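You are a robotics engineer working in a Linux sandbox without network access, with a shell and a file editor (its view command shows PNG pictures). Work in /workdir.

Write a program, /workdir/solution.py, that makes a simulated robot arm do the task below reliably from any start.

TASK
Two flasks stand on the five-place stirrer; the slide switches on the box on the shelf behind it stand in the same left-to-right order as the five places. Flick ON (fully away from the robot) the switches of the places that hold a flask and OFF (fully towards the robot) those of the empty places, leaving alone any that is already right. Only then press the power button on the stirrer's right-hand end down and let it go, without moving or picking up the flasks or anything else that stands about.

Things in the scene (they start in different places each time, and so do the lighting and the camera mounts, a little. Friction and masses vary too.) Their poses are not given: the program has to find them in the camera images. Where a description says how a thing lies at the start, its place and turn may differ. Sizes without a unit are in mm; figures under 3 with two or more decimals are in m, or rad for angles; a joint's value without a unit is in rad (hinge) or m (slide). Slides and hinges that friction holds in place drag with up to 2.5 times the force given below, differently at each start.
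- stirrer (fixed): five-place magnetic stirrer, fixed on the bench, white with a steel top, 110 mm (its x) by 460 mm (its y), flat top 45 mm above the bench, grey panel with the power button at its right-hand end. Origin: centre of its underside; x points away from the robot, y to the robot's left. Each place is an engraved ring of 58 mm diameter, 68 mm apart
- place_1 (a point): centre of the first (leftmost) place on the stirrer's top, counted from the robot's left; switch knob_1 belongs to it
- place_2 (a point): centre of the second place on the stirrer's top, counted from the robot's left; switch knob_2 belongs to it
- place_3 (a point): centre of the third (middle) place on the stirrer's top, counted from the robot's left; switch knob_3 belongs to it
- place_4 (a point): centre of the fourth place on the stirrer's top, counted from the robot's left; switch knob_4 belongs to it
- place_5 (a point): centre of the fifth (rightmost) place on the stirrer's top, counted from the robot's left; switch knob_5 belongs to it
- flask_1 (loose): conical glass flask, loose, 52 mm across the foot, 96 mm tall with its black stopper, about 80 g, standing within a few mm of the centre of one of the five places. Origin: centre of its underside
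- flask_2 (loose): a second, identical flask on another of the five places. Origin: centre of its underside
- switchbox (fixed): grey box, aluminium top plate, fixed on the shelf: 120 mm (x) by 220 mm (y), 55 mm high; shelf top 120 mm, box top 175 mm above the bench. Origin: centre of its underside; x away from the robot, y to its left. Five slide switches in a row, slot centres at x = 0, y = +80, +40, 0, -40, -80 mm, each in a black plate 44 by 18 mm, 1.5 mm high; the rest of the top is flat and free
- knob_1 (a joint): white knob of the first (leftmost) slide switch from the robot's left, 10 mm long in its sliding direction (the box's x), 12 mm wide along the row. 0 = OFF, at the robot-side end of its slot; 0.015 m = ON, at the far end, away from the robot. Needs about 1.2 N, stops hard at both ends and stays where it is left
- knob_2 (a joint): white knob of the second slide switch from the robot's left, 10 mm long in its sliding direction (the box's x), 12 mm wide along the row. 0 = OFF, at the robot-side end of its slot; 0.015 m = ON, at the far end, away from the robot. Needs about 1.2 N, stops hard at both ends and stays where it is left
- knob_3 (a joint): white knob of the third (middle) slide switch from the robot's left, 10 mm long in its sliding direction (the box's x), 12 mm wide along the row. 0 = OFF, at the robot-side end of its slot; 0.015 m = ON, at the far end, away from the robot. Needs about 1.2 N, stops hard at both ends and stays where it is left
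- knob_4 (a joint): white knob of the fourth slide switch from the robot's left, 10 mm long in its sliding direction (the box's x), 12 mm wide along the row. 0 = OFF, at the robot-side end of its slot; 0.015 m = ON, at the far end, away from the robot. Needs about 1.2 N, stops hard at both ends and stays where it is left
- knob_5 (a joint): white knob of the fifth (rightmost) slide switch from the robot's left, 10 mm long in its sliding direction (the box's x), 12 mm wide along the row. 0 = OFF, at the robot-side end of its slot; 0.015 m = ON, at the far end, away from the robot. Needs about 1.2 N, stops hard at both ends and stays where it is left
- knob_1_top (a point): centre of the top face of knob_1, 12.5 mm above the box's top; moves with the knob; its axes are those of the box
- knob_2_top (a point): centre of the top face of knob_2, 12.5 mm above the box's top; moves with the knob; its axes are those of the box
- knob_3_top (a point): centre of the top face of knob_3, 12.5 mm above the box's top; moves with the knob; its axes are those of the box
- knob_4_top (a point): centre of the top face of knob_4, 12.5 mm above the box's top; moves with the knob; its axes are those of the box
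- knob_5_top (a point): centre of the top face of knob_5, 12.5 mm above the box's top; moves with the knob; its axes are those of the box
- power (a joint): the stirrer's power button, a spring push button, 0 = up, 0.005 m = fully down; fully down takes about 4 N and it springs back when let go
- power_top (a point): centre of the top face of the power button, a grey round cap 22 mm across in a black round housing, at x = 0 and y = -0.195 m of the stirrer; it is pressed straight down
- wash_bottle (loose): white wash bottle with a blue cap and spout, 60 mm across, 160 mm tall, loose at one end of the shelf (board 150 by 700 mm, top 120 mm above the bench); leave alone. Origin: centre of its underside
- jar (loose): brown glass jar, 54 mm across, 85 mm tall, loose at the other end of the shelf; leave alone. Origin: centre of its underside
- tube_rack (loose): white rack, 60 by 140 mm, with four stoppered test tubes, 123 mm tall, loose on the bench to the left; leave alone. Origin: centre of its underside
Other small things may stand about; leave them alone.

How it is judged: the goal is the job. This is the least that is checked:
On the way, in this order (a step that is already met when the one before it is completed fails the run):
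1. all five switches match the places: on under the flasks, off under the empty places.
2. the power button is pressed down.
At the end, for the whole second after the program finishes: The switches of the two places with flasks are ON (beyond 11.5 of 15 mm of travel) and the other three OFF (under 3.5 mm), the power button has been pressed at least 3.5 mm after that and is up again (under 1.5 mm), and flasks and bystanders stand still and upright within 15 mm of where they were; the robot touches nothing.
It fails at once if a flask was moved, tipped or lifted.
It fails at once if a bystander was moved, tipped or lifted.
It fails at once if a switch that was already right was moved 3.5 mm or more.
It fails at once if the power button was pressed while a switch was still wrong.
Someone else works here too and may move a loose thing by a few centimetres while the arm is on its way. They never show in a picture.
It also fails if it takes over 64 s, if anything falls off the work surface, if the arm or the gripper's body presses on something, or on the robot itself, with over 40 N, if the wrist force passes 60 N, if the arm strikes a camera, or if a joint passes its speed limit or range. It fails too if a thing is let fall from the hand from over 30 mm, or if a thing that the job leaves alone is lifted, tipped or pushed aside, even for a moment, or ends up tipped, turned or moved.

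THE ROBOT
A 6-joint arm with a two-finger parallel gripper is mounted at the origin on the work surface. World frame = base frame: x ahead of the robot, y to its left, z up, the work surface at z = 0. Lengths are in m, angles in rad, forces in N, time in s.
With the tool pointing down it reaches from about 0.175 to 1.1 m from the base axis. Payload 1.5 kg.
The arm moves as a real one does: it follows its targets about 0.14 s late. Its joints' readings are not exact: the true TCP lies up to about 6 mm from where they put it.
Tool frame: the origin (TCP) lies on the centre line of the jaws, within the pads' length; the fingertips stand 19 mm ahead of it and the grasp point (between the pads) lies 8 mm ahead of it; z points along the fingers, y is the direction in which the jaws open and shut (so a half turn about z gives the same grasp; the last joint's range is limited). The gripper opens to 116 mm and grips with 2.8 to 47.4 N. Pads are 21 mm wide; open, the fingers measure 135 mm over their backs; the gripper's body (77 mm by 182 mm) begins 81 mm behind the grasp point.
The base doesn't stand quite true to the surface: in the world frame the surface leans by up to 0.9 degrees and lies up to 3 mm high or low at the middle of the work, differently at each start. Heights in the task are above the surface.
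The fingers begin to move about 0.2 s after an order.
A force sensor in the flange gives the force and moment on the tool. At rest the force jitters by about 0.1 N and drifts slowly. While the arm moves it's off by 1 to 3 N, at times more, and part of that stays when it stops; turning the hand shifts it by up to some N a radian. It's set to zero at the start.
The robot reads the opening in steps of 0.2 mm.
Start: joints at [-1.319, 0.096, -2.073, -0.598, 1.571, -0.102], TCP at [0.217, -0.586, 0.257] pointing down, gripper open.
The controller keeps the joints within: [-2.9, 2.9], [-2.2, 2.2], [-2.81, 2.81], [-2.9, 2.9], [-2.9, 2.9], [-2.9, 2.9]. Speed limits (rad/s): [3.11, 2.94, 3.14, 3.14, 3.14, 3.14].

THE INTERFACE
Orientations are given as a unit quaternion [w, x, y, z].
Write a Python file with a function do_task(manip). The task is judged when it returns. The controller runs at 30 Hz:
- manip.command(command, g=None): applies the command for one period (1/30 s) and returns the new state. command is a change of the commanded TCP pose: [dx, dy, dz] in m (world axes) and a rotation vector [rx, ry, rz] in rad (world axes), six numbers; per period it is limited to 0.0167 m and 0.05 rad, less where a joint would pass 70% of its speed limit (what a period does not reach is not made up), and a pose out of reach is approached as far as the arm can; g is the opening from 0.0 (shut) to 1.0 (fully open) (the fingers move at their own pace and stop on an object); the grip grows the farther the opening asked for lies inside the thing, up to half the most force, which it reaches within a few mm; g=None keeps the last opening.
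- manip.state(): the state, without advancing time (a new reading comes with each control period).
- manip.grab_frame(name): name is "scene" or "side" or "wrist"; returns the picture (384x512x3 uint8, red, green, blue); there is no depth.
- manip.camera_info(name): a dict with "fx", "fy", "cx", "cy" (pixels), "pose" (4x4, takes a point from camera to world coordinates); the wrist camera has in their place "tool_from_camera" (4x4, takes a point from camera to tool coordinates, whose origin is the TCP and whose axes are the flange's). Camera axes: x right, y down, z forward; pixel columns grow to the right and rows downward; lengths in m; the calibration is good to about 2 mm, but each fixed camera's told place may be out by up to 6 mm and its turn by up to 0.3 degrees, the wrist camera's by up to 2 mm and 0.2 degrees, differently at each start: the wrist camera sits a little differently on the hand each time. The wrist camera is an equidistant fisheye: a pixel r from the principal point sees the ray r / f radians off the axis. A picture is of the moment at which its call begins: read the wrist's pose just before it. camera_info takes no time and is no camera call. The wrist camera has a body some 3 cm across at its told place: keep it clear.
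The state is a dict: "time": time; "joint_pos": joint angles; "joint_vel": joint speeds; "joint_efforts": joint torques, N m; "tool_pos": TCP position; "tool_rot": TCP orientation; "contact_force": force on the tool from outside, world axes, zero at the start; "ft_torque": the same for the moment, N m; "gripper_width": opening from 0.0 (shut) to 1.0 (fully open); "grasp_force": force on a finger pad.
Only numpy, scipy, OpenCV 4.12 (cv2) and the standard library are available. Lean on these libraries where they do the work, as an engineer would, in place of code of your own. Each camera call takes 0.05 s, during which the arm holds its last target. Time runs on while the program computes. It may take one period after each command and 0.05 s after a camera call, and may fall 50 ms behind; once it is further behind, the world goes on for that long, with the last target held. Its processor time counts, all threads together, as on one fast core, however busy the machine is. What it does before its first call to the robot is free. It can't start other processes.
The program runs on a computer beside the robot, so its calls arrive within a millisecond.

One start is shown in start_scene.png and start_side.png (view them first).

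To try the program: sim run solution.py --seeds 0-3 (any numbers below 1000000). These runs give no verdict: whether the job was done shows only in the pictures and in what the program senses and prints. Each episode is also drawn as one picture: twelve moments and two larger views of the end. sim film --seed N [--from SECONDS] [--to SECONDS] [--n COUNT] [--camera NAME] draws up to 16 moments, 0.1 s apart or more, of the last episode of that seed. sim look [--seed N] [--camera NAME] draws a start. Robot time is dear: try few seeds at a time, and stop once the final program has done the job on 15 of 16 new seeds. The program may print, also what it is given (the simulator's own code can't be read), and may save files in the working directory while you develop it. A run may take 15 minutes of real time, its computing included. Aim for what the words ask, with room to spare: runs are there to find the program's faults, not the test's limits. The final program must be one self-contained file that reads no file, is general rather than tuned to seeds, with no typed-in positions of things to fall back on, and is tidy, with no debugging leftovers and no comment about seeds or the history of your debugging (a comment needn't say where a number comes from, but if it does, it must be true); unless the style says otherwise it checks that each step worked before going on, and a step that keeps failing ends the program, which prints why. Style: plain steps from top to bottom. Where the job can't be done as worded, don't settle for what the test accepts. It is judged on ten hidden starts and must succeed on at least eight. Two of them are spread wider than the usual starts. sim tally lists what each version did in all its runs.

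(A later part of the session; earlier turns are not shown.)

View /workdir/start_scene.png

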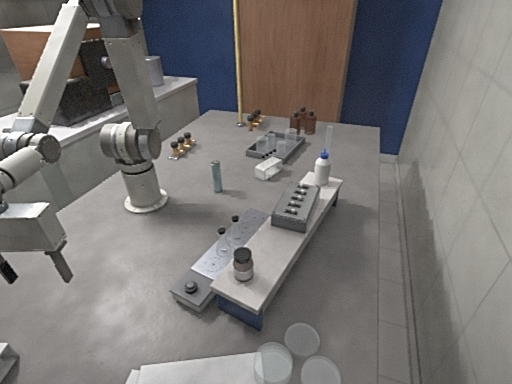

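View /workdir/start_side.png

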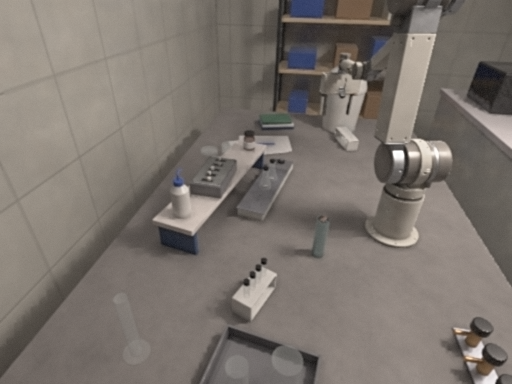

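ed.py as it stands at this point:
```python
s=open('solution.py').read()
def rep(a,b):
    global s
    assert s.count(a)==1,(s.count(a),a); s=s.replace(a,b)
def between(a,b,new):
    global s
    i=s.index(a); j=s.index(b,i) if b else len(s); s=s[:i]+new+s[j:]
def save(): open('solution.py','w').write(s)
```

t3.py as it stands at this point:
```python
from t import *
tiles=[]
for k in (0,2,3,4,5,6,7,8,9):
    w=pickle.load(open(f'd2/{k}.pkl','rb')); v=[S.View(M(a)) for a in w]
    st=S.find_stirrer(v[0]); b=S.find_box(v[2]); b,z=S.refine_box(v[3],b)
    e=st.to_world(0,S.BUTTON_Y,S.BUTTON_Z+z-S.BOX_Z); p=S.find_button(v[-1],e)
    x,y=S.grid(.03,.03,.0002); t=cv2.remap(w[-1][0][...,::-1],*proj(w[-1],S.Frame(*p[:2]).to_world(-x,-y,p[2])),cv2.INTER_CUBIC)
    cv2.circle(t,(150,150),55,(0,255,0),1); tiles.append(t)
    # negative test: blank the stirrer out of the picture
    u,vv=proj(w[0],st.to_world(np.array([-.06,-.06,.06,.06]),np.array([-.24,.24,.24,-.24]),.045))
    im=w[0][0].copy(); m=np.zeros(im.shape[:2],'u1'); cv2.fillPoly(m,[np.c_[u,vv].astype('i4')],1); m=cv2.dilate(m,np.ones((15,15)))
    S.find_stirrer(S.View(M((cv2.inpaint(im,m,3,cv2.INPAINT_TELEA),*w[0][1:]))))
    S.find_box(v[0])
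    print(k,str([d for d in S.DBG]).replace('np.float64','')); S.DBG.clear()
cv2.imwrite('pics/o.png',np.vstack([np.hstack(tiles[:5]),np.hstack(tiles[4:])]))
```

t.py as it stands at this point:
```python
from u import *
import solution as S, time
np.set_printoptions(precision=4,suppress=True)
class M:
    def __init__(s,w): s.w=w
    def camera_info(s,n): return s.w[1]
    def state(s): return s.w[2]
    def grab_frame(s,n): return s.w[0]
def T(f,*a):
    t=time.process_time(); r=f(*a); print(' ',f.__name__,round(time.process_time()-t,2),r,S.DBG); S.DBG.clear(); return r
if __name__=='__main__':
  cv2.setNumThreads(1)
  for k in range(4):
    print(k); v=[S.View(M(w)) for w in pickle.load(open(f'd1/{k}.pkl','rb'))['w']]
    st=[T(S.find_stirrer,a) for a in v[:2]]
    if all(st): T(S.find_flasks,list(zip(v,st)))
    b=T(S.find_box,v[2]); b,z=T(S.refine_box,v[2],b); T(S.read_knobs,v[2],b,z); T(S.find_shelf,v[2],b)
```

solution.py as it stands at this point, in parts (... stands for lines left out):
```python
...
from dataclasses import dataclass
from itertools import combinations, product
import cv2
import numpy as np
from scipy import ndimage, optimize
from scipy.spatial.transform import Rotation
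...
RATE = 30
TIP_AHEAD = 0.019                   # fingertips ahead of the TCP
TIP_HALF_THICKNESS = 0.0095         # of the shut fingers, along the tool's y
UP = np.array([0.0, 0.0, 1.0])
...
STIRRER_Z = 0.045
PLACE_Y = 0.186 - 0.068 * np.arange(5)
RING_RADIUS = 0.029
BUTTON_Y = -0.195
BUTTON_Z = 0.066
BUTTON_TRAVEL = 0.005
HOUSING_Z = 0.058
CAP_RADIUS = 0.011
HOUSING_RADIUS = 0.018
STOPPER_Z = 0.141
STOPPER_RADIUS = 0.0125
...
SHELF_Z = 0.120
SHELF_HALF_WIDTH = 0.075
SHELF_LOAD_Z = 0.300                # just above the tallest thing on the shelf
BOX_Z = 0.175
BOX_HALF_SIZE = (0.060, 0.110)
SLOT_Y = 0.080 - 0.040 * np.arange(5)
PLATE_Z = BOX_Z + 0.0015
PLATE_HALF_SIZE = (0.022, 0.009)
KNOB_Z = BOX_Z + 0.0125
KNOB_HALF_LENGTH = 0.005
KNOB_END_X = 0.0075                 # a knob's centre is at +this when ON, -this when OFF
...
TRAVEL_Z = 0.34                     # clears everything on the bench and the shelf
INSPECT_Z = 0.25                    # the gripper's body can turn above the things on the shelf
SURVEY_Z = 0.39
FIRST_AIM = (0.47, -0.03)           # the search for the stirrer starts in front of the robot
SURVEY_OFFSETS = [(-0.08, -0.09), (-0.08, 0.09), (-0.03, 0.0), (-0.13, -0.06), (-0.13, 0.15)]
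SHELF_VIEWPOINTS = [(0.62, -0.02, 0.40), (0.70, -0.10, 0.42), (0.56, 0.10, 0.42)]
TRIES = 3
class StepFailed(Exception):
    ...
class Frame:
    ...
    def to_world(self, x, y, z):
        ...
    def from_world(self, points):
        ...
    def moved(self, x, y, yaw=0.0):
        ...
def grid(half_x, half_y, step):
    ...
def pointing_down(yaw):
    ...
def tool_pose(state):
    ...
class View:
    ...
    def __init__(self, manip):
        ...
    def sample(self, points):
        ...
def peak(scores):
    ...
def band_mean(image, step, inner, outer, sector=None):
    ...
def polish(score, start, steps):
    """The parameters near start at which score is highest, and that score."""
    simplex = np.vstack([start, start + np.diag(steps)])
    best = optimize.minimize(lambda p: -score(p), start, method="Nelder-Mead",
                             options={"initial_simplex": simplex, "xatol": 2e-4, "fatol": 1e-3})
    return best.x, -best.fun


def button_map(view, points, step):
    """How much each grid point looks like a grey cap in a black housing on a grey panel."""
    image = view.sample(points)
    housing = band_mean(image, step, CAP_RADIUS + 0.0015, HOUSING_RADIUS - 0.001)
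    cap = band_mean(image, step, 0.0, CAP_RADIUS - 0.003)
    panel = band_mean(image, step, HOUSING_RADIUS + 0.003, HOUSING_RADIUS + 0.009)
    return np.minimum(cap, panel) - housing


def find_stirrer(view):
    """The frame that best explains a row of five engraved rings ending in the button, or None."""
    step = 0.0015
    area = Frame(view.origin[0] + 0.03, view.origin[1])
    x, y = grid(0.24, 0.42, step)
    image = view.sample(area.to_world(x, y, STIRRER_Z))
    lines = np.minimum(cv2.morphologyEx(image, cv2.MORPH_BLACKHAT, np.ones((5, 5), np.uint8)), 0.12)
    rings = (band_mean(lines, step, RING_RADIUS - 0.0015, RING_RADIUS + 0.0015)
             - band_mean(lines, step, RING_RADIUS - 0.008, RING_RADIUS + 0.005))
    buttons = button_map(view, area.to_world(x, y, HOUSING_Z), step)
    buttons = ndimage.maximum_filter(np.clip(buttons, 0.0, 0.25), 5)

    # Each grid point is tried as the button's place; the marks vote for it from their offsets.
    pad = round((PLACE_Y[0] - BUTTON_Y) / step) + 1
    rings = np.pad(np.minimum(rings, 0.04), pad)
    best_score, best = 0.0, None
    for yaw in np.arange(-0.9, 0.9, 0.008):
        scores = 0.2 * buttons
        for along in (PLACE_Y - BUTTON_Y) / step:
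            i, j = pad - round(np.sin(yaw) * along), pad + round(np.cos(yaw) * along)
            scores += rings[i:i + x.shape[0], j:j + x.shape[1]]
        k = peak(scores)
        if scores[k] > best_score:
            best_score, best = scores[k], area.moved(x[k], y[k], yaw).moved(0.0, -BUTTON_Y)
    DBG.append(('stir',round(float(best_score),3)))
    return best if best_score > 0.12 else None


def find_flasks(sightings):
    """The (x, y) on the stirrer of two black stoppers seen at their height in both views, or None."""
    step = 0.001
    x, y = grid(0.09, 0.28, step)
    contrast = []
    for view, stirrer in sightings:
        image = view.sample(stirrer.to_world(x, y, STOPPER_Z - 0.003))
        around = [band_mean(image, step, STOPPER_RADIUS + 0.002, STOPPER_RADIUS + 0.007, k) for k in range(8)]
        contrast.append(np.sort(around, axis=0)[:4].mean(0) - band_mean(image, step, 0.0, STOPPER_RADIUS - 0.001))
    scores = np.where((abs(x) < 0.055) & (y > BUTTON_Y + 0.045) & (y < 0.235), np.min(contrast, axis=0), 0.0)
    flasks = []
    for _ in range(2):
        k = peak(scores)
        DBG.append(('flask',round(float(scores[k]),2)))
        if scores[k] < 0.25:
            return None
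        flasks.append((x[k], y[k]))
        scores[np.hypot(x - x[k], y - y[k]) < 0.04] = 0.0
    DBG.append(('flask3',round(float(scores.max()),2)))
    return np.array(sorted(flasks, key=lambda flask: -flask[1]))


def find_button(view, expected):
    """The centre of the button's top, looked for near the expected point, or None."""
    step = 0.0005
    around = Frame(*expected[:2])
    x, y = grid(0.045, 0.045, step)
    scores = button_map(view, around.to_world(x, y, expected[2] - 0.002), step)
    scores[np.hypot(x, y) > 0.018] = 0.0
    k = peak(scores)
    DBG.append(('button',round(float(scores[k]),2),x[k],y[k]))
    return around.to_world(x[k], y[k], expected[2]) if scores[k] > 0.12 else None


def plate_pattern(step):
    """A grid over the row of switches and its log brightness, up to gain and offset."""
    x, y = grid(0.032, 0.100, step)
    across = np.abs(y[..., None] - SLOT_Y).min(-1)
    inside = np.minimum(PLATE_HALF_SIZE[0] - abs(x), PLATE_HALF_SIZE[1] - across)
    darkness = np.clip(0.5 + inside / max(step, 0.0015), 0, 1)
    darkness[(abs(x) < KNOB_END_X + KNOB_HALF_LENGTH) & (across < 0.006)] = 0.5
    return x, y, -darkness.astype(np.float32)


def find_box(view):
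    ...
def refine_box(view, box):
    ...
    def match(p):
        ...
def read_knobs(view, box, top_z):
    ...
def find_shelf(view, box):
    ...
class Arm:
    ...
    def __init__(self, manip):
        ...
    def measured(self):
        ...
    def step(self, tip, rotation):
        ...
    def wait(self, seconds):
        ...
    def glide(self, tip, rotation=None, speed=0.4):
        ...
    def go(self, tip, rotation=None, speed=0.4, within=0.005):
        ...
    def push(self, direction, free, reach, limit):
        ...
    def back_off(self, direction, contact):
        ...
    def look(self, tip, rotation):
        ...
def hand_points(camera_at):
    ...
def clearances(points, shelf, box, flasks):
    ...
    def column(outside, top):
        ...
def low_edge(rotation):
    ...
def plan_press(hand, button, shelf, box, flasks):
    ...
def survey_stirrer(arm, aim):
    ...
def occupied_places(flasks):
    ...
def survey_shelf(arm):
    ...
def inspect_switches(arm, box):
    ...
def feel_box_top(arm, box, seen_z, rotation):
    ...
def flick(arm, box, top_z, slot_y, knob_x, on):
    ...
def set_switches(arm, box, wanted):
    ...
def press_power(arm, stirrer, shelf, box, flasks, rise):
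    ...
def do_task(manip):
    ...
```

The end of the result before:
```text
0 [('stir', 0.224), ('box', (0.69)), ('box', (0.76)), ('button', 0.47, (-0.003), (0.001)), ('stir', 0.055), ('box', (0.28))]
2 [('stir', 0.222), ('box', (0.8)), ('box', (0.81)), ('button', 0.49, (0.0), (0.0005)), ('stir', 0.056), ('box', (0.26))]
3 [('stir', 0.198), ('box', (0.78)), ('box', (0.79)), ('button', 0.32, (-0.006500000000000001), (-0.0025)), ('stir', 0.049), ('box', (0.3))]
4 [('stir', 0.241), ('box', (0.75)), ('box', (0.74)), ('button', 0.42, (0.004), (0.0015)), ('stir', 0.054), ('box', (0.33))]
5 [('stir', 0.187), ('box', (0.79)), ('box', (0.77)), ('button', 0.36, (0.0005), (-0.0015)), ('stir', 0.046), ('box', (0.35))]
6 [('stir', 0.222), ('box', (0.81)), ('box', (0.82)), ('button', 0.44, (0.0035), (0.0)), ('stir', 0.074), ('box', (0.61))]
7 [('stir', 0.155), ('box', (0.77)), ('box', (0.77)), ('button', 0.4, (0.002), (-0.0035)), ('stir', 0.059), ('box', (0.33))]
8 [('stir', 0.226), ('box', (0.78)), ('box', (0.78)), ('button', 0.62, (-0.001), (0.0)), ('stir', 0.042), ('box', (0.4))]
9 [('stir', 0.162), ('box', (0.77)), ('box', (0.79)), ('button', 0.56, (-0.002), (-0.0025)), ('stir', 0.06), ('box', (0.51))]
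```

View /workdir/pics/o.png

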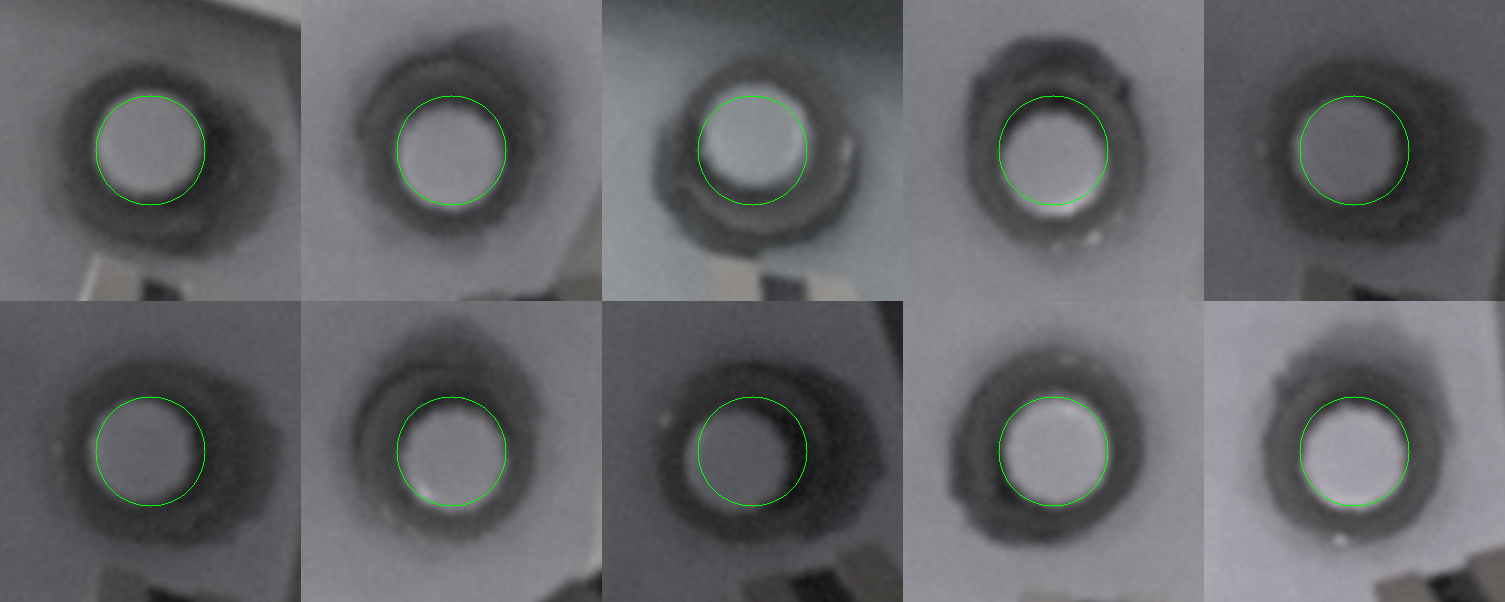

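```bash
cd /workdir; python3 - <<'E'
from ed import *
import ed
between("    scores = button_map(view, around","def plate_pattern",'''    image = view.sample(around.to_world(x, y, expected[2]))
    scores = np.where(np.hypot(x, y) < 0.018, button_map(image, step), 0.0)
    rough = peak(scores)
    if scores[rough] < 0.12:
        return None
    rim = (band_mean(image, step, CAP_RADIUS - 0.003, CAP_RADIUS - 0.0005)
           - band_mean(image, step, CAP_RADIUS + 0.0005, CAP_RADIUS + 0.003))
    k = peak(np.where(np.hypot(x - x[rough], y - y[rough]) < 0.005, rim, -np.inf))
    return around.to_world(x[k], y[k], expected[2])


''')
rep("def button_map(view, points, step):","def button_map(image, step):")
rep("    image = view.sample(points)\n","")
rep("button_map(view, area.to_world(x, y, HOUSING_Z), step)","button_map(view.sample(area.to_world(x, y, HOUSING_Z)), step)")
rep("best_score > 0.12","best_score > 0.10")
rep("    return np.array(sorted(flasks","    return np.array(sorted(flasks")
open('solution_dbg.py','w').write(ed.s)
ed.s=''.join(l for l in ed.s.splitlines(True) if 'DBG' not in l)
save()
E
sed -i 's/^import solution as S, time/import solution as S, time; S.DBG=[]/' t.py; python3 t3.py >/dev/null; python3 -m pyflakes solution.py 2>&1|head; awk 'length>120' solution.py; cat solution.py
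```

View /workdir/pics/o.png

```text
"""Set the five slide switches to match the flasks on the stirrer, then press its power button.

Everything is found with the wrist camera, in pictures resampled onto level planes of known
height. The shut fingers push the knobs and the button until the force sensor feels the stop.
"""
from dataclasses import dataclass
from itertools import combinations, product

import cv2
import numpy as np
from scipy import ndimage, optimize
from scipy.spatial.transform import Rotation

# The robot (m, s)
RATE = 30
TIP_AHEAD = 0.019                   # fingertips ahead of the TCP
TIP_HALF_THICKNESS = 0.0095         # of the shut fingers, along the tool's y
UP = np.array([0.0, 0.0, 1.0])

# The stirrer and the flasks; heights are above the bench
STIRRER_Z = 0.045
PLACE_Y = 0.186 - 0.068 * np.arange(5)
RING_RADIUS = 0.029
BUTTON_Y = -0.195
BUTTON_Z = 0.066
BUTTON_TRAVEL = 0.005
HOUSING_Z = 0.058
CAP_RADIUS = 0.011
HOUSING_RADIUS = 0.018
STOPPER_Z = 0.141
STOPPER_RADIUS = 0.0125

# The shelf and the switch box
SHELF_Z = 0.120
SHELF_HALF_WIDTH = 0.075
SHELF_LOAD_Z = 0.300                # just above the tallest thing on the shelf
BOX_Z = 0.175
BOX_HALF_SIZE = (0.060, 0.110)
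SLOT_Y = 0.080 - 0.040 * np.arange(5)
PLATE_Z = BOX_Z + 0.0015
PLATE_HALF_SIZE = (0.022, 0.009)
KNOB_Z = BOX_Z + 0.0125
KNOB_HALF_LENGTH = 0.005
KNOB_END_X = 0.0075                 # a knob's centre is at +this when ON, -this when OFF

# Where the fingertips go for travelling and for looking
TRAVEL_Z = 0.34                     # clears everything on the bench and the shelf
INSPECT_Z = 0.25                    # the gripper's body can turn above the things on the shelf
SURVEY_Z = 0.39
FIRST_AIM = (0.47, -0.03)           # the search for the stirrer starts in front of the robot
SURVEY_OFFSETS = [(-0.08, -0.09), (-0.08, 0.09), (-0.03, 0.0), (-0.13, -0.06), (-0.13, 0.15)]
SHELF_VIEWPOINTS = [(0.62, -0.02, 0.40), (0.70, -0.10, 0.42), (0.56, 0.10, 0.42)]

TRIES = 3


class StepFailed(Exception):
    """A step cannot be completed; the message says why."""


# ---------------------------------------------------------------- geometry

@dataclass
class Frame:
    """A level frame: a place on the bench and a turn about the vertical."""
    x: float = 0.0
    y: float = 0.0
    yaw: float = 0.0

    def to_world(self, x, y, z):
        c, s = np.cos(self.yaw), np.sin(self.yaw)
        return np.stack(np.broadcast_arrays(self.x + c * x - s * y, self.y + s * x + c * y, z), axis=-1)

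    def from_world(self, points):
        c, s = np.cos(self.yaw), np.sin(self.yaw)
        dx, dy = points[..., 0] - self.x, points[..., 1] - self.y
        return c * dx + s * dy, c * dy - s * dx

    def moved(self, x, y, yaw=0.0):
        return Frame(*self.to_world(x, y, 0.0)[:2], self.yaw + yaw)


def grid(half_x, half_y, step):
    """Centred x and y coordinates, x along the rows' index and y along the columns'."""
    nx, ny = round(half_x / step), round(half_y / step)
    return np.meshgrid(np.arange(-nx, nx + 1) * step, np.arange(-ny, ny + 1) * step, indexing="ij")


def pointing_down(yaw):
    return Rotation.from_euler("xz", [np.pi, yaw])


def tool_pose(state):
    return np.array(state["tool_pos"]), Rotation.from_quat(state["tool_rot"], scalar_first=True)


# ---------------------------------------------------------------- seeing

class View:
    """A wrist picture, kept as log brightness so that contrasts do not depend on the lighting."""

    def __init__(self, manip):
        self.info = manip.camera_info("wrist")
        position, rotation = tool_pose(manip.state())
        grey = cv2.cvtColor(manip.grab_frame("wrist"), cv2.COLOR_RGB2GRAY)
        self.image = np.log(grey.astype(np.float32) + 10)
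        mount = np.array(self.info["tool_from_camera"])
        self.origin = position + rotation.apply(mount[:3, 3])
        self.axes = rotation.as_matrix() @ mount[:3, :3]

    def sample(self, points):
        """Log brightness at a 2-D array of world points."""
        x, y, z = np.moveaxis(((points - self.origin) @ self.axes).astype(np.float32), -1, 0)
        r = np.hypot(x, y) + 1e-9
        scale = np.arctan2(r, z) / r
        u = self.info["cx"] + self.info["fx"] * scale * x
        v = self.info["cy"] + self.info["fy"] * scale * y
        return cv2.remap(self.image, u.astype(np.float32), v.astype(np.float32), cv2.INTER_CUBIC,
                         borderMode=cv2.BORDER_REPLICATE)


def peak(scores):
    return np.unravel_index(np.argmax(scores), scores.shape)


def band_mean(image, step, inner, outer, sector=None):
    """Mean of the image over a ring (or one of its eight sectors) round every pixel."""
    x, y = grid(outer, outer, step)
    kernel = (np.hypot(x, y) >= inner) & (np.hypot(x, y) <= outer)
    if sector is not None:
        kernel &= np.cos(np.arctan2(y, x) - sector * np.pi / 4) >= np.cos(np.pi / 8)
    return cv2.filter2D(image, -1, kernel.astype(np.float32) / kernel.sum(), borderType=cv2.BORDER_REPLICATE)


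def polish(score, start, steps):
    """The parameters near start at which score is highest, and that score."""
    simplex = np.vstack([start, start + np.diag(steps)])
    best = optimize.minimize(lambda p: -score(p), start, method="Nelder-Mead",
                             options={"initial_simplex": simplex, "xatol": 2e-4, "fatol": 1e-3})
    return best.x, -best.fun


def button_map(image, step):
    """How much each grid point looks like a grey cap in a black housing on a grey panel."""
    housing = band_mean(image, step, CAP_RADIUS + 0.0015, HOUSING_RADIUS - 0.001)
    cap = band_mean(image, step, 0.0, CAP_RADIUS - 0.003)
    panel = band_mean(image, step, HOUSING_RADIUS + 0.003, HOUSING_RADIUS + 0.009)
    return np.minimum(cap, panel) - housing


def find_stirrer(view):
    """The frame that best explains a row of five engraved rings ending in the button, or None."""
    step = 0.0015
    area = Frame(view.origin[0] + 0.03, view.origin[1])
    x, y = grid(0.24, 0.42, step)
    image = view.sample(area.to_world(x, y, STIRRER_Z))
    lines = np.minimum(cv2.morphologyEx(image, cv2.MORPH_BLACKHAT, np.ones((5, 5), np.uint8)), 0.12)
    rings = (band_mean(lines, step, RING_RADIUS - 0.0015, RING_RADIUS + 0.0015)
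             - band_mean(lines, step, RING_RADIUS - 0.008, RING_RADIUS + 0.005))
    buttons = button_map(view.sample(area.to_world(x, y, HOUSING_Z)), step)
    buttons = ndimage.maximum_filter(np.clip(buttons, 0.0, 0.25), 5)

    # Each grid point is tried as the button's place; the marks vote for it from their offsets.
    pad = round((PLACE_Y[0] - BUTTON_Y) / step) + 1
    rings = np.pad(np.minimum(rings, 0.04), pad)
    best_score, best = 0.0, None
    for yaw in np.arange(-0.9, 0.9, 0.008):
        scores = 0.2 * buttons
        for along in (PLACE_Y - BUTTON_Y) / step:
            i, j = pad - round(np.sin(yaw) * along), pad + round(np.cos(yaw) * along)
            scores += rings[i:i + x.shape[0], j:j + x.shape[1]]
        k = peak(scores)
        if scores[k] > best_score:
            best_score, best = scores[k], area.moved(x[k], y[k], yaw).moved(0.0, -BUTTON_Y)
    return best if best_score > 0.10 else None


def find_flasks(sightings):
    """The (x, y) on the stirrer of two black stoppers seen at their height in both views, or None."""
    step = 0.001
    x, y = grid(0.09, 0.28, step)
    contrast = []
    for view, stirrer in sightings:
        image = view.sample(stirrer.to_world(x, y, STOPPER_Z - 0.003))
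        around = [band_mean(image, step, STOPPER_RADIUS + 0.002, STOPPER_RADIUS + 0.007, k) for k in range(8)]
        contrast.append(np.sort(around, axis=0)[:4].mean(0) - band_mean(image, step, 0.0, STOPPER_RADIUS - 0.001))
    scores = np.where((abs(x) < 0.055) & (y > BUTTON_Y + 0.045) & (y < 0.235), np.min(contrast, axis=0), 0.0)
    flasks = []
    for _ in range(2):
        k = peak(scores)
        if scores[k] < 0.25:
            return None
        flasks.append((x[k], y[k]))
        scores[np.hypot(x - x[k], y - y[k]) < 0.04] = 0.0
    return np.array(sorted(flasks, key=lambda flask: -flask[1]))


def find_button(view, expected):
    """The centre of the button's top, looked for near the expected point, or None."""
    step = 0.0005
    around = Frame(*expected[:2])
    x, y = grid(0.045, 0.045, step)
    image = view.sample(around.to_world(x, y, expected[2]))
    scores = np.where(np.hypot(x, y) < 0.018, button_map(image, step), 0.0)
    rough = peak(scores)
    if scores[rough] < 0.12:
        return None
    rim = (band_mean(image, step, CAP_RADIUS - 0.003, CAP_RADIUS - 0.0005)
           - band_mean(image, step, CAP_RADIUS + 0.0005, CAP_RADIUS + 0.003))
    k = peak(np.where(np.hypot(x - x[rough], y - y[rough]) < 0.005, rim, -np.inf))
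    return around.to_world(x[k], y[k], expected[2])


def plate_pattern(step):
    """A grid over the row of switches and its log brightness, up to gain and offset."""
    x, y = grid(0.032, 0.100, step)
    across = np.abs(y[..., None] - SLOT_Y).min(-1)
    inside = np.minimum(PLATE_HALF_SIZE[0] - abs(x), PLATE_HALF_SIZE[1] - across)
    darkness = np.clip(0.5 + inside / max(step, 0.0015), 0, 1)
    darkness[(abs(x) < KNOB_END_X + KNOB_HALF_LENGTH) & (across < 0.006)] = 0.5
    return x, y, -darkness.astype(np.float32)


def find_box(view):
    """The frame in which the five black switch plates show best, or None."""
    step = 0.003
    pattern = plate_pattern(step)[2]
    x, y = grid(0.24, 0.36, step)
    best_score, best = 0.0, None
    for yaw in np.arange(-0.9, 0.91, 0.06):
        area = Frame(view.origin[0] - 0.02, view.origin[1], yaw)
        image = view.sample(area.to_world(x, y, PLATE_Z))
        scores = cv2.matchTemplate(image - image.mean(), pattern, cv2.TM_CCOEFF)
        i, j = peak(scores)
        if scores[i, j] > best_score:
            centre = i + pattern.shape[0] // 2, j + pattern.shape[1] // 2
            best_score, best = scores[i, j], area.moved(x[centre], y[centre])
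    return refine_box(view, best)[0] if best else None


def refine_box(view, box):
    """The box's frame (None if it does not fit) and the height of its top, from the plates' outlines."""
    x, y, pattern = plate_pattern(0.001)

    def match(p):
        image = view.sample(box.moved(*p[:3]).to_world(x, y, PLATE_Z + p[3]))
        return np.corrcoef(image.ravel(), pattern.ravel())[0, 1]

    p, score = polish(match, np.zeros(4), [0.003, 0.003, 0.03, 0.004])
    return (box.moved(*p[:3]) if score > 0.6 else None), BOX_Z + p[3]


def read_knobs(view, box, top_z):
    """Each white knob's x on the box, found as the brightest stretch of its slot."""
    step = 0.00025
    x, y = grid(0.0165, 0.003, step)
    knobs = []
    for slot_y in SLOT_Y:
        profile = view.sample(box.to_world(x, y + slot_y, top_z + KNOB_Z - BOX_Z)).mean(1)
        profile = ndimage.uniform_filter1d(profile, round(2 * KNOB_HALF_LENGTH / step) + 1)
        knobs.append(x[np.argmax(np.where(abs(x[:, 0]) < KNOB_END_X + 0.003, profile, 0.0)), 0])
    return np.array(knobs)


def find_shelf(view, box):
    """The frame of the bright board under the box, from its two long edges, or None."""
    step = 0.002
    x, y = grid(0.15, 0.30, step)
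    half = round(SHELF_HALF_WIDTH / step)
    best_score, best = 0.0, None
    for yaw in np.arange(-0.5, 0.5, 0.0125):
        image = view.sample(box.moved(0.0, 0.0, yaw).to_world(x, y, SHELF_Z))
        rise = np.clip(cv2.Sobel(image, -1, 0, 1, ksize=3) / 4, -0.12, 0.12).mean(1)
        scores = rise[:-2 * half] - rise[2 * half:]
        i = np.argmax(scores)
        if scores[i] > best_score:
            best_score, best = scores[i], box.moved(0.0, 0.0, yaw).moved(x[i + half, 0], 0.0)
    return best if best_score > 0.04 else None


# ---------------------------------------------------------------- moving

class Arm:
    """Moves the midpoint of the shut fingertips and keeps track of where it was sent."""

    def __init__(self, manip):
        self.manip = manip
        self.tip, self.rotation = self.measured()

    def measured(self):
        position, rotation = tool_pose(self.manip.state())
        return position + rotation.apply([0.0, 0.0, TIP_AHEAD]), rotation

    def step(self, tip, rotation):
        """One control period towards a new target."""
        shift = tip - self.tip - (rotation.apply([0, 0, TIP_AHEAD]) - self.rotation.apply([0, 0, TIP_AHEAD]))
        turn = (rotation * self.rotation.inv()).as_rotvec()
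        self.tip, self.rotation = tip, rotation
        return self.manip.command(np.r_[shift, turn], 0.0)

    def wait(self, seconds):
        """Hold still, and return the mean force on the tool over the last few periods."""
        forces = [self.step(self.tip, self.rotation)["contact_force"] for _ in range(round(seconds * RATE))]
        return np.mean(forces[-4:], axis=0)

    def glide(self, tip, rotation=None, speed=0.4):
        """A smooth straight move that does not wait for the arm to catch up."""
        start, start_rotation = self.tip, self.rotation
        shift = np.asarray(tip) - start
        turn = np.zeros(3) if rotation is None else (rotation * start_rotation.inv()).as_rotvec()
        distance = np.linalg.norm(shift)
        seconds = max(1.5 * distance / speed, 1.5 * np.linalg.norm(turn) / 1.4, np.sqrt(6 * distance / 1.2), 0.1)
        for t in np.linspace(0, 1, int(np.ceil(seconds * RATE)) + 1)[1:]:
            share = t * t * (3 - 2 * t)
            self.step(start + share * shift, Rotation.from_rotvec(share * turn) * start_rotation)

    def go(self, tip, rotation=None, speed=0.4, within=0.005):
        """Glide, come to rest, and make up what the arm has fallen short by."""
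        self.glide(tip, rotation, speed)
        for _ in range(5):
            self.wait(0.33)
            reached, reached_rotation = self.measured()
            error, twist = self.tip - reached, (self.rotation * reached_rotation.inv()).as_rotvec()
            if np.linalg.norm(error) < within and np.linalg.norm(twist) < 0.02:
                return
            goal, goal_rotation = self.tip, self.rotation
            self.tip, self.rotation = reached, reached_rotation
            self.glide(goal, goal_rotation, speed)
        raise StepFailed(f"the arm does not reach {np.round(tip, 3)}")

    def push(self, direction, free, reach, limit):
        """Move along direction, creeping after the first free stretch, until the resistance passes limit.

        Gives way at once. Returns the fingertips' place and the resistance in each period,
        and whether the limit was met within reach.
        """
        start, travel = self.tip, 0.0
        at_rest = self.wait(0.13)
        tips, forces = [], []
        while travel < reach and (not forces or forces[-1] < limit):
            travel += (0.018 if travel < free else 0.007) / RATE
            state = self.step(start + travel * direction, self.rotation)
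            tips.append(self.measured()[0])
            forces.append((at_rest - state["contact_force"]) @ direction)
        self.back_off(direction, tips[-1])
        return np.array(tips), np.array(forces), forces[-1] >= limit

    def back_off(self, direction, contact):
        """Retreat from a contact until the fingers have really left it; sticking joints can lag by some mm."""
        self.step(self.tip - 0.005 * direction, self.rotation)
        for period in range(RATE):
            self.step(self.tip - (0.001 if period < 5 else 0.0) * direction, self.rotation)
            if (contact - self.measured()[0]) @ direction > 0.005:
                return
        raise StepFailed("the fingers do not come away from what they pushed")

    def look(self, tip, rotation):
        self.go(tip, rotation)
        return View(self.manip)


def hand_points(camera_at):
    """Points on the fingers, the gripper's body and the camera, in tool axes from the fingertips."""
    blocks = [((-0.011, -0.012, -0.075), (0.011, 0.012, 0.0)),
              ((-0.020, -0.040, -0.092), (0.020, 0.040, -0.075)),
              ((-0.039, -0.091, -0.200), (0.039, 0.091, -0.092)),
              (camera_at - 0.02, camera_at + 0.02)]
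    return np.vstack([list(product(*(np.linspace(a, b, int((b - a) / 0.015) + 2) for a, b in zip(low, high))))
                      for low, high in blocks])


def clearances(points, shelf, box, flasks):
    """Each point's distance from the box, the shelf, the space that things on it fill, and the flasks."""
    def column(outside, top):
        above = points[:, 2] - top
        return np.hypot(np.maximum(outside, 0), np.maximum(above, 0)) + np.minimum(np.maximum(outside, above), 0)

    x, y = box.from_world(points)
    off_shelf = abs(shelf.from_world(points)[0]) - SHELF_HALF_WIDTH
    gaps = [column(np.maximum(abs(x) - BOX_HALF_SIZE[0], abs(y) - BOX_HALF_SIZE[1]), KNOB_Z),
            column(off_shelf, SHELF_Z), column(off_shelf + 0.015, SHELF_LOAD_Z)]
    gaps += [column(np.linalg.norm(points[:, :2] - flask[:2], axis=1) - 0.02, STOPPER_Z) for flask in flasks]
    return np.min(gaps, axis=0)


def low_edge(rotation):
    """From the middle of the fingertips to near their lowest edge, which is what a leaning hand presses with."""
    downhill = rotation.inv().apply(-UP)[:2]
    return rotation.apply(np.r_[0.006 * np.clip(downhill / 0.1, -1, 1), 0.0])


def plan_press(hand, button, shelf, box, flasks):
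    """The most nearly upright hand that stays well clear of everything with the button held down."""
    best_cost, best, best_gap = np.inf, None, 0.0
    leans = np.radians([0, 7, 14, 21, 28])
    for turn, back, aside in product(np.radians(np.arange(-45, 46, 15)), leans, leans):
        lean = Rotation.from_rotvec(Rotation.from_euler("z", shelf.yaw).apply([aside, -back, 0.0]))
        rotation = lean * pointing_down(shelf.yaw + turn)
        gaps = clearances(button - BUTTON_TRAVEL * UP - low_edge(rotation) + rotation.apply(hand), shelf, box, flasks)
        shortfall = np.maximum(0.025 - gaps, 0.0)
        cost = shortfall.max() + shortfall.mean() + 0.02 * np.hypot(back, aside) + 0.002 * abs(turn)
        if cost < best_cost:
            best_cost, best, best_gap = cost, rotation, gaps.min()
    if best_gap < 0.003:
        raise StepFailed("there is no room for the hand at the power button")
    return best


# ---------------------------------------------------------------- the steps

def survey_stirrer(arm, aim):
    """The stirrer's frame and the flasks' (x, y) on it, from two views that agree."""
    sightings = []
    for dx, dy in SURVEY_OFFSETS:
        view = arm.look((max(aim[0] + dx, 0.32), aim[1] + dy, SURVEY_Z), pointing_down(0.0))
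        stirrer = find_stirrer(view)
        if stirrer is None:
            continue
        for earlier_view, earlier in sightings:
            if np.hypot(stirrer.x - earlier.x, stirrer.y - earlier.y) < 0.015:
                flasks = find_flasks([(earlier_view, earlier), (view, stirrer)])
                if flasks is not None:
                    return earlier, flasks
        sightings.append((view, stirrer))
        aim = stirrer.x, stirrer.y
    raise StepFailed("cannot find the stirrer with two flasks on it")


def occupied_places(flasks):
    """Which places hold a flask: the two different ones that the flasks stand nearest to."""
    distance = np.hypot(flasks[:, :1], flasks[:, 1:] - PLACE_Y)
    places = min(combinations(range(5), 2), key=lambda pair: distance[[0, 1], pair].sum())
    for row, place in zip(distance, places):
        print(f"flask on place {place + 1}: {1000 * row[place]:.0f} mm from its centre, "
              f"{1000 * np.delete(row, place).min():.0f} mm from the next")
    return np.isin(np.arange(5), places)


def survey_shelf(arm):
    """The frames of the switch box and of the shelf."""
    for viewpoint in SHELF_VIEWPOINTS:
        view = arm.look(viewpoint, pointing_down(0.0))
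        box = find_box(view)
        shelf = box and find_shelf(view, box)
        if shelf:
            return box, shelf
    raise StepFailed("cannot find the switch box on its shelf")


def inspect_switches(arm, box):
    """From close above: the box's frame, the height of its top and the knobs' places."""
    for x, y in [(-0.055, -0.017), (-0.075, 0.02), (-0.04, -0.05)]:
        view = arm.look(box.to_world(x, y, INSPECT_Z), pointing_down(box.yaw))
        seen, top_z = refine_box(view, box)
        if seen:
            return seen, top_z, read_knobs(view, seen, top_z)
    raise StepFailed("cannot make out the switches")


def feel_box_top(arm, box, seen_z, rotation):
    """The fingertips' height when they rest on the free part of the box's top."""
    arm.glide(box.to_world(-0.042, 0.0, INSPECT_Z), rotation)
    arm.go(box.to_world(-0.042, 0.0, seen_z + 0.010))
    tips, _, touched = arm.push(-UP, free=0.002, reach=0.024, limit=4.0)
    if not touched:
        raise StepFailed("the top of the switch box is not where it was seen")
    return tips[-1, 2]


def flick(arm, box, top_z, slot_y, knob_x, on):
    """Come down beside one knob and push it against its stop."""
    sign = 1.0 if on else -1.0
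    gap = 0.008
    start_x = knob_x - sign * (KNOB_HALF_LENGTH + TIP_HALF_THICKNESS + gap)
    to_stop = gap + abs(sign * KNOB_END_X - knob_x)
    direction = sign * np.array([np.cos(box.yaw), np.sin(box.yaw), 0.0])
    above = top_z + 0.028
    arm.glide(np.r_[arm.tip[:2], above])
    arm.glide(box.to_world(start_x, slot_y, above))
    arm.go(box.to_world(start_x, slot_y, top_z + 0.0055), speed=0.08, within=0.002)
    arm.push(direction, free=to_stop - 0.003, reach=to_stop + 0.012, limit=7.0)
    arm.glide(np.r_[arm.tip[:2], above])


def set_switches(arm, box, wanted):
    """Flick the wrong switches until a fresh look shows all five right.

    Returns the box's frame and how much higher than its nominal height the arm finds it.
    """
    goal_x = np.where(wanted, KNOB_END_X, -KNOB_END_X)
    arm.glide(box.to_world(-0.05, 0.0, TRAVEL_Z))
    for attempt in range(TRIES + 1):
        box, seen_z, knobs = inspect_switches(arm, box)
        wrong = np.flatnonzero(abs(knobs - goal_x) > 0.0025)
        print("knobs, mm from OFF:", np.round(1000 * (knobs + KNOB_END_X), 1), "wrong:", wrong + 1)
        if wrong.size == 0:
            return box, seen_z - BOX_Z
        if attempt < TRIES:
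            # The gripper's long side goes across the shelf, away from the things at its ends.
            top_z = feel_box_top(arm, box, seen_z, pointing_down(box.yaw - np.pi / 2))
            for k in wrong:
                flick(arm, box, top_z, SLOT_Y[k], knobs[k], wanted[k])
            arm.glide(np.r_[arm.tip[:2], INSPECT_Z])
    raise StepFailed(f"switches {wrong + 1} stay wrong")


def press_power(arm, stirrer, shelf, box, flasks, rise):
    """Press the button down to its stop, let it go and lift the hand away."""
    button = stirrer.to_world(0.0, BUTTON_Y, BUTTON_Z)
    hand = hand_points(np.array(arm.manip.camera_info("wrist")["tool_from_camera"])[:3, 3] - TIP_AHEAD * UP)
    rotation = plan_press(hand, button, shelf, box, stirrer.to_world(*flasks.T, STIRRER_Z))
    button = button + rise * UP
    arm.glide(np.r_[button[:2], TRAVEL_Z], rotation)
    for _ in range(TRIES):
        seen = find_button(arm.look(button - rotation.apply([0.0, 0.0, 0.13]), rotation), button)
        if seen is None:
            continue
        touching = seen - low_edge(rotation)
        arm.glide(touching + 0.10 * UP)
        arm.go(touching + 0.012 * UP, speed=0.15, within=0.002)
        tips, forces, stopped = arm.push(-UP, free=0.007, reach=0.030, limit=9.0)
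        arm.glide(touching + 0.10 * UP, speed=0.2)
        # The button gives against its spring before it stops; anything else stops the fingers at once.
        give = tips[forces < max(1.0, forces[0] + 0.1)][-1, 2] - tips[-1, 2]
        print(f"the button gave {1000 * give:.1f} mm under {forces[-1]:.0f} N")
        if stopped and give > 0.0035:
            arm.go(np.r_[button[:2], TRAVEL_Z])
            return
    raise StepFailed("cannot press the power button down")


def do_task(manip):
    arm = Arm(manip)
    try:
        arm.glide(arm.tip + 0.08 * UP)
        stirrer, flasks = survey_stirrer(arm, FIRST_AIM)
        box, shelf = survey_shelf(arm)

        # Set the switches, then make sure that nobody has moved a flask in the meantime.
        for _ in range(TRIES):
            wanted, before = occupied_places(flasks), flasks
            box, rise = set_switches(arm, box, wanted)
            arm.glide(np.r_[arm.tip[:2], TRAVEL_Z])
            stirrer, flasks = survey_stirrer(arm, (stirrer.x, stirrer.y))
            if abs(flasks - before).max() < 0.008 or np.array_equal(occupied_places(flasks), wanted):
                break
        else:
            raise StepFailed("the flasks keep changing places")

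        press_power(arm, stirrer, shelf, box, flasks, rise)
        print("done")
    except StepFailed as reason:
        print("stopped:", reason)
```

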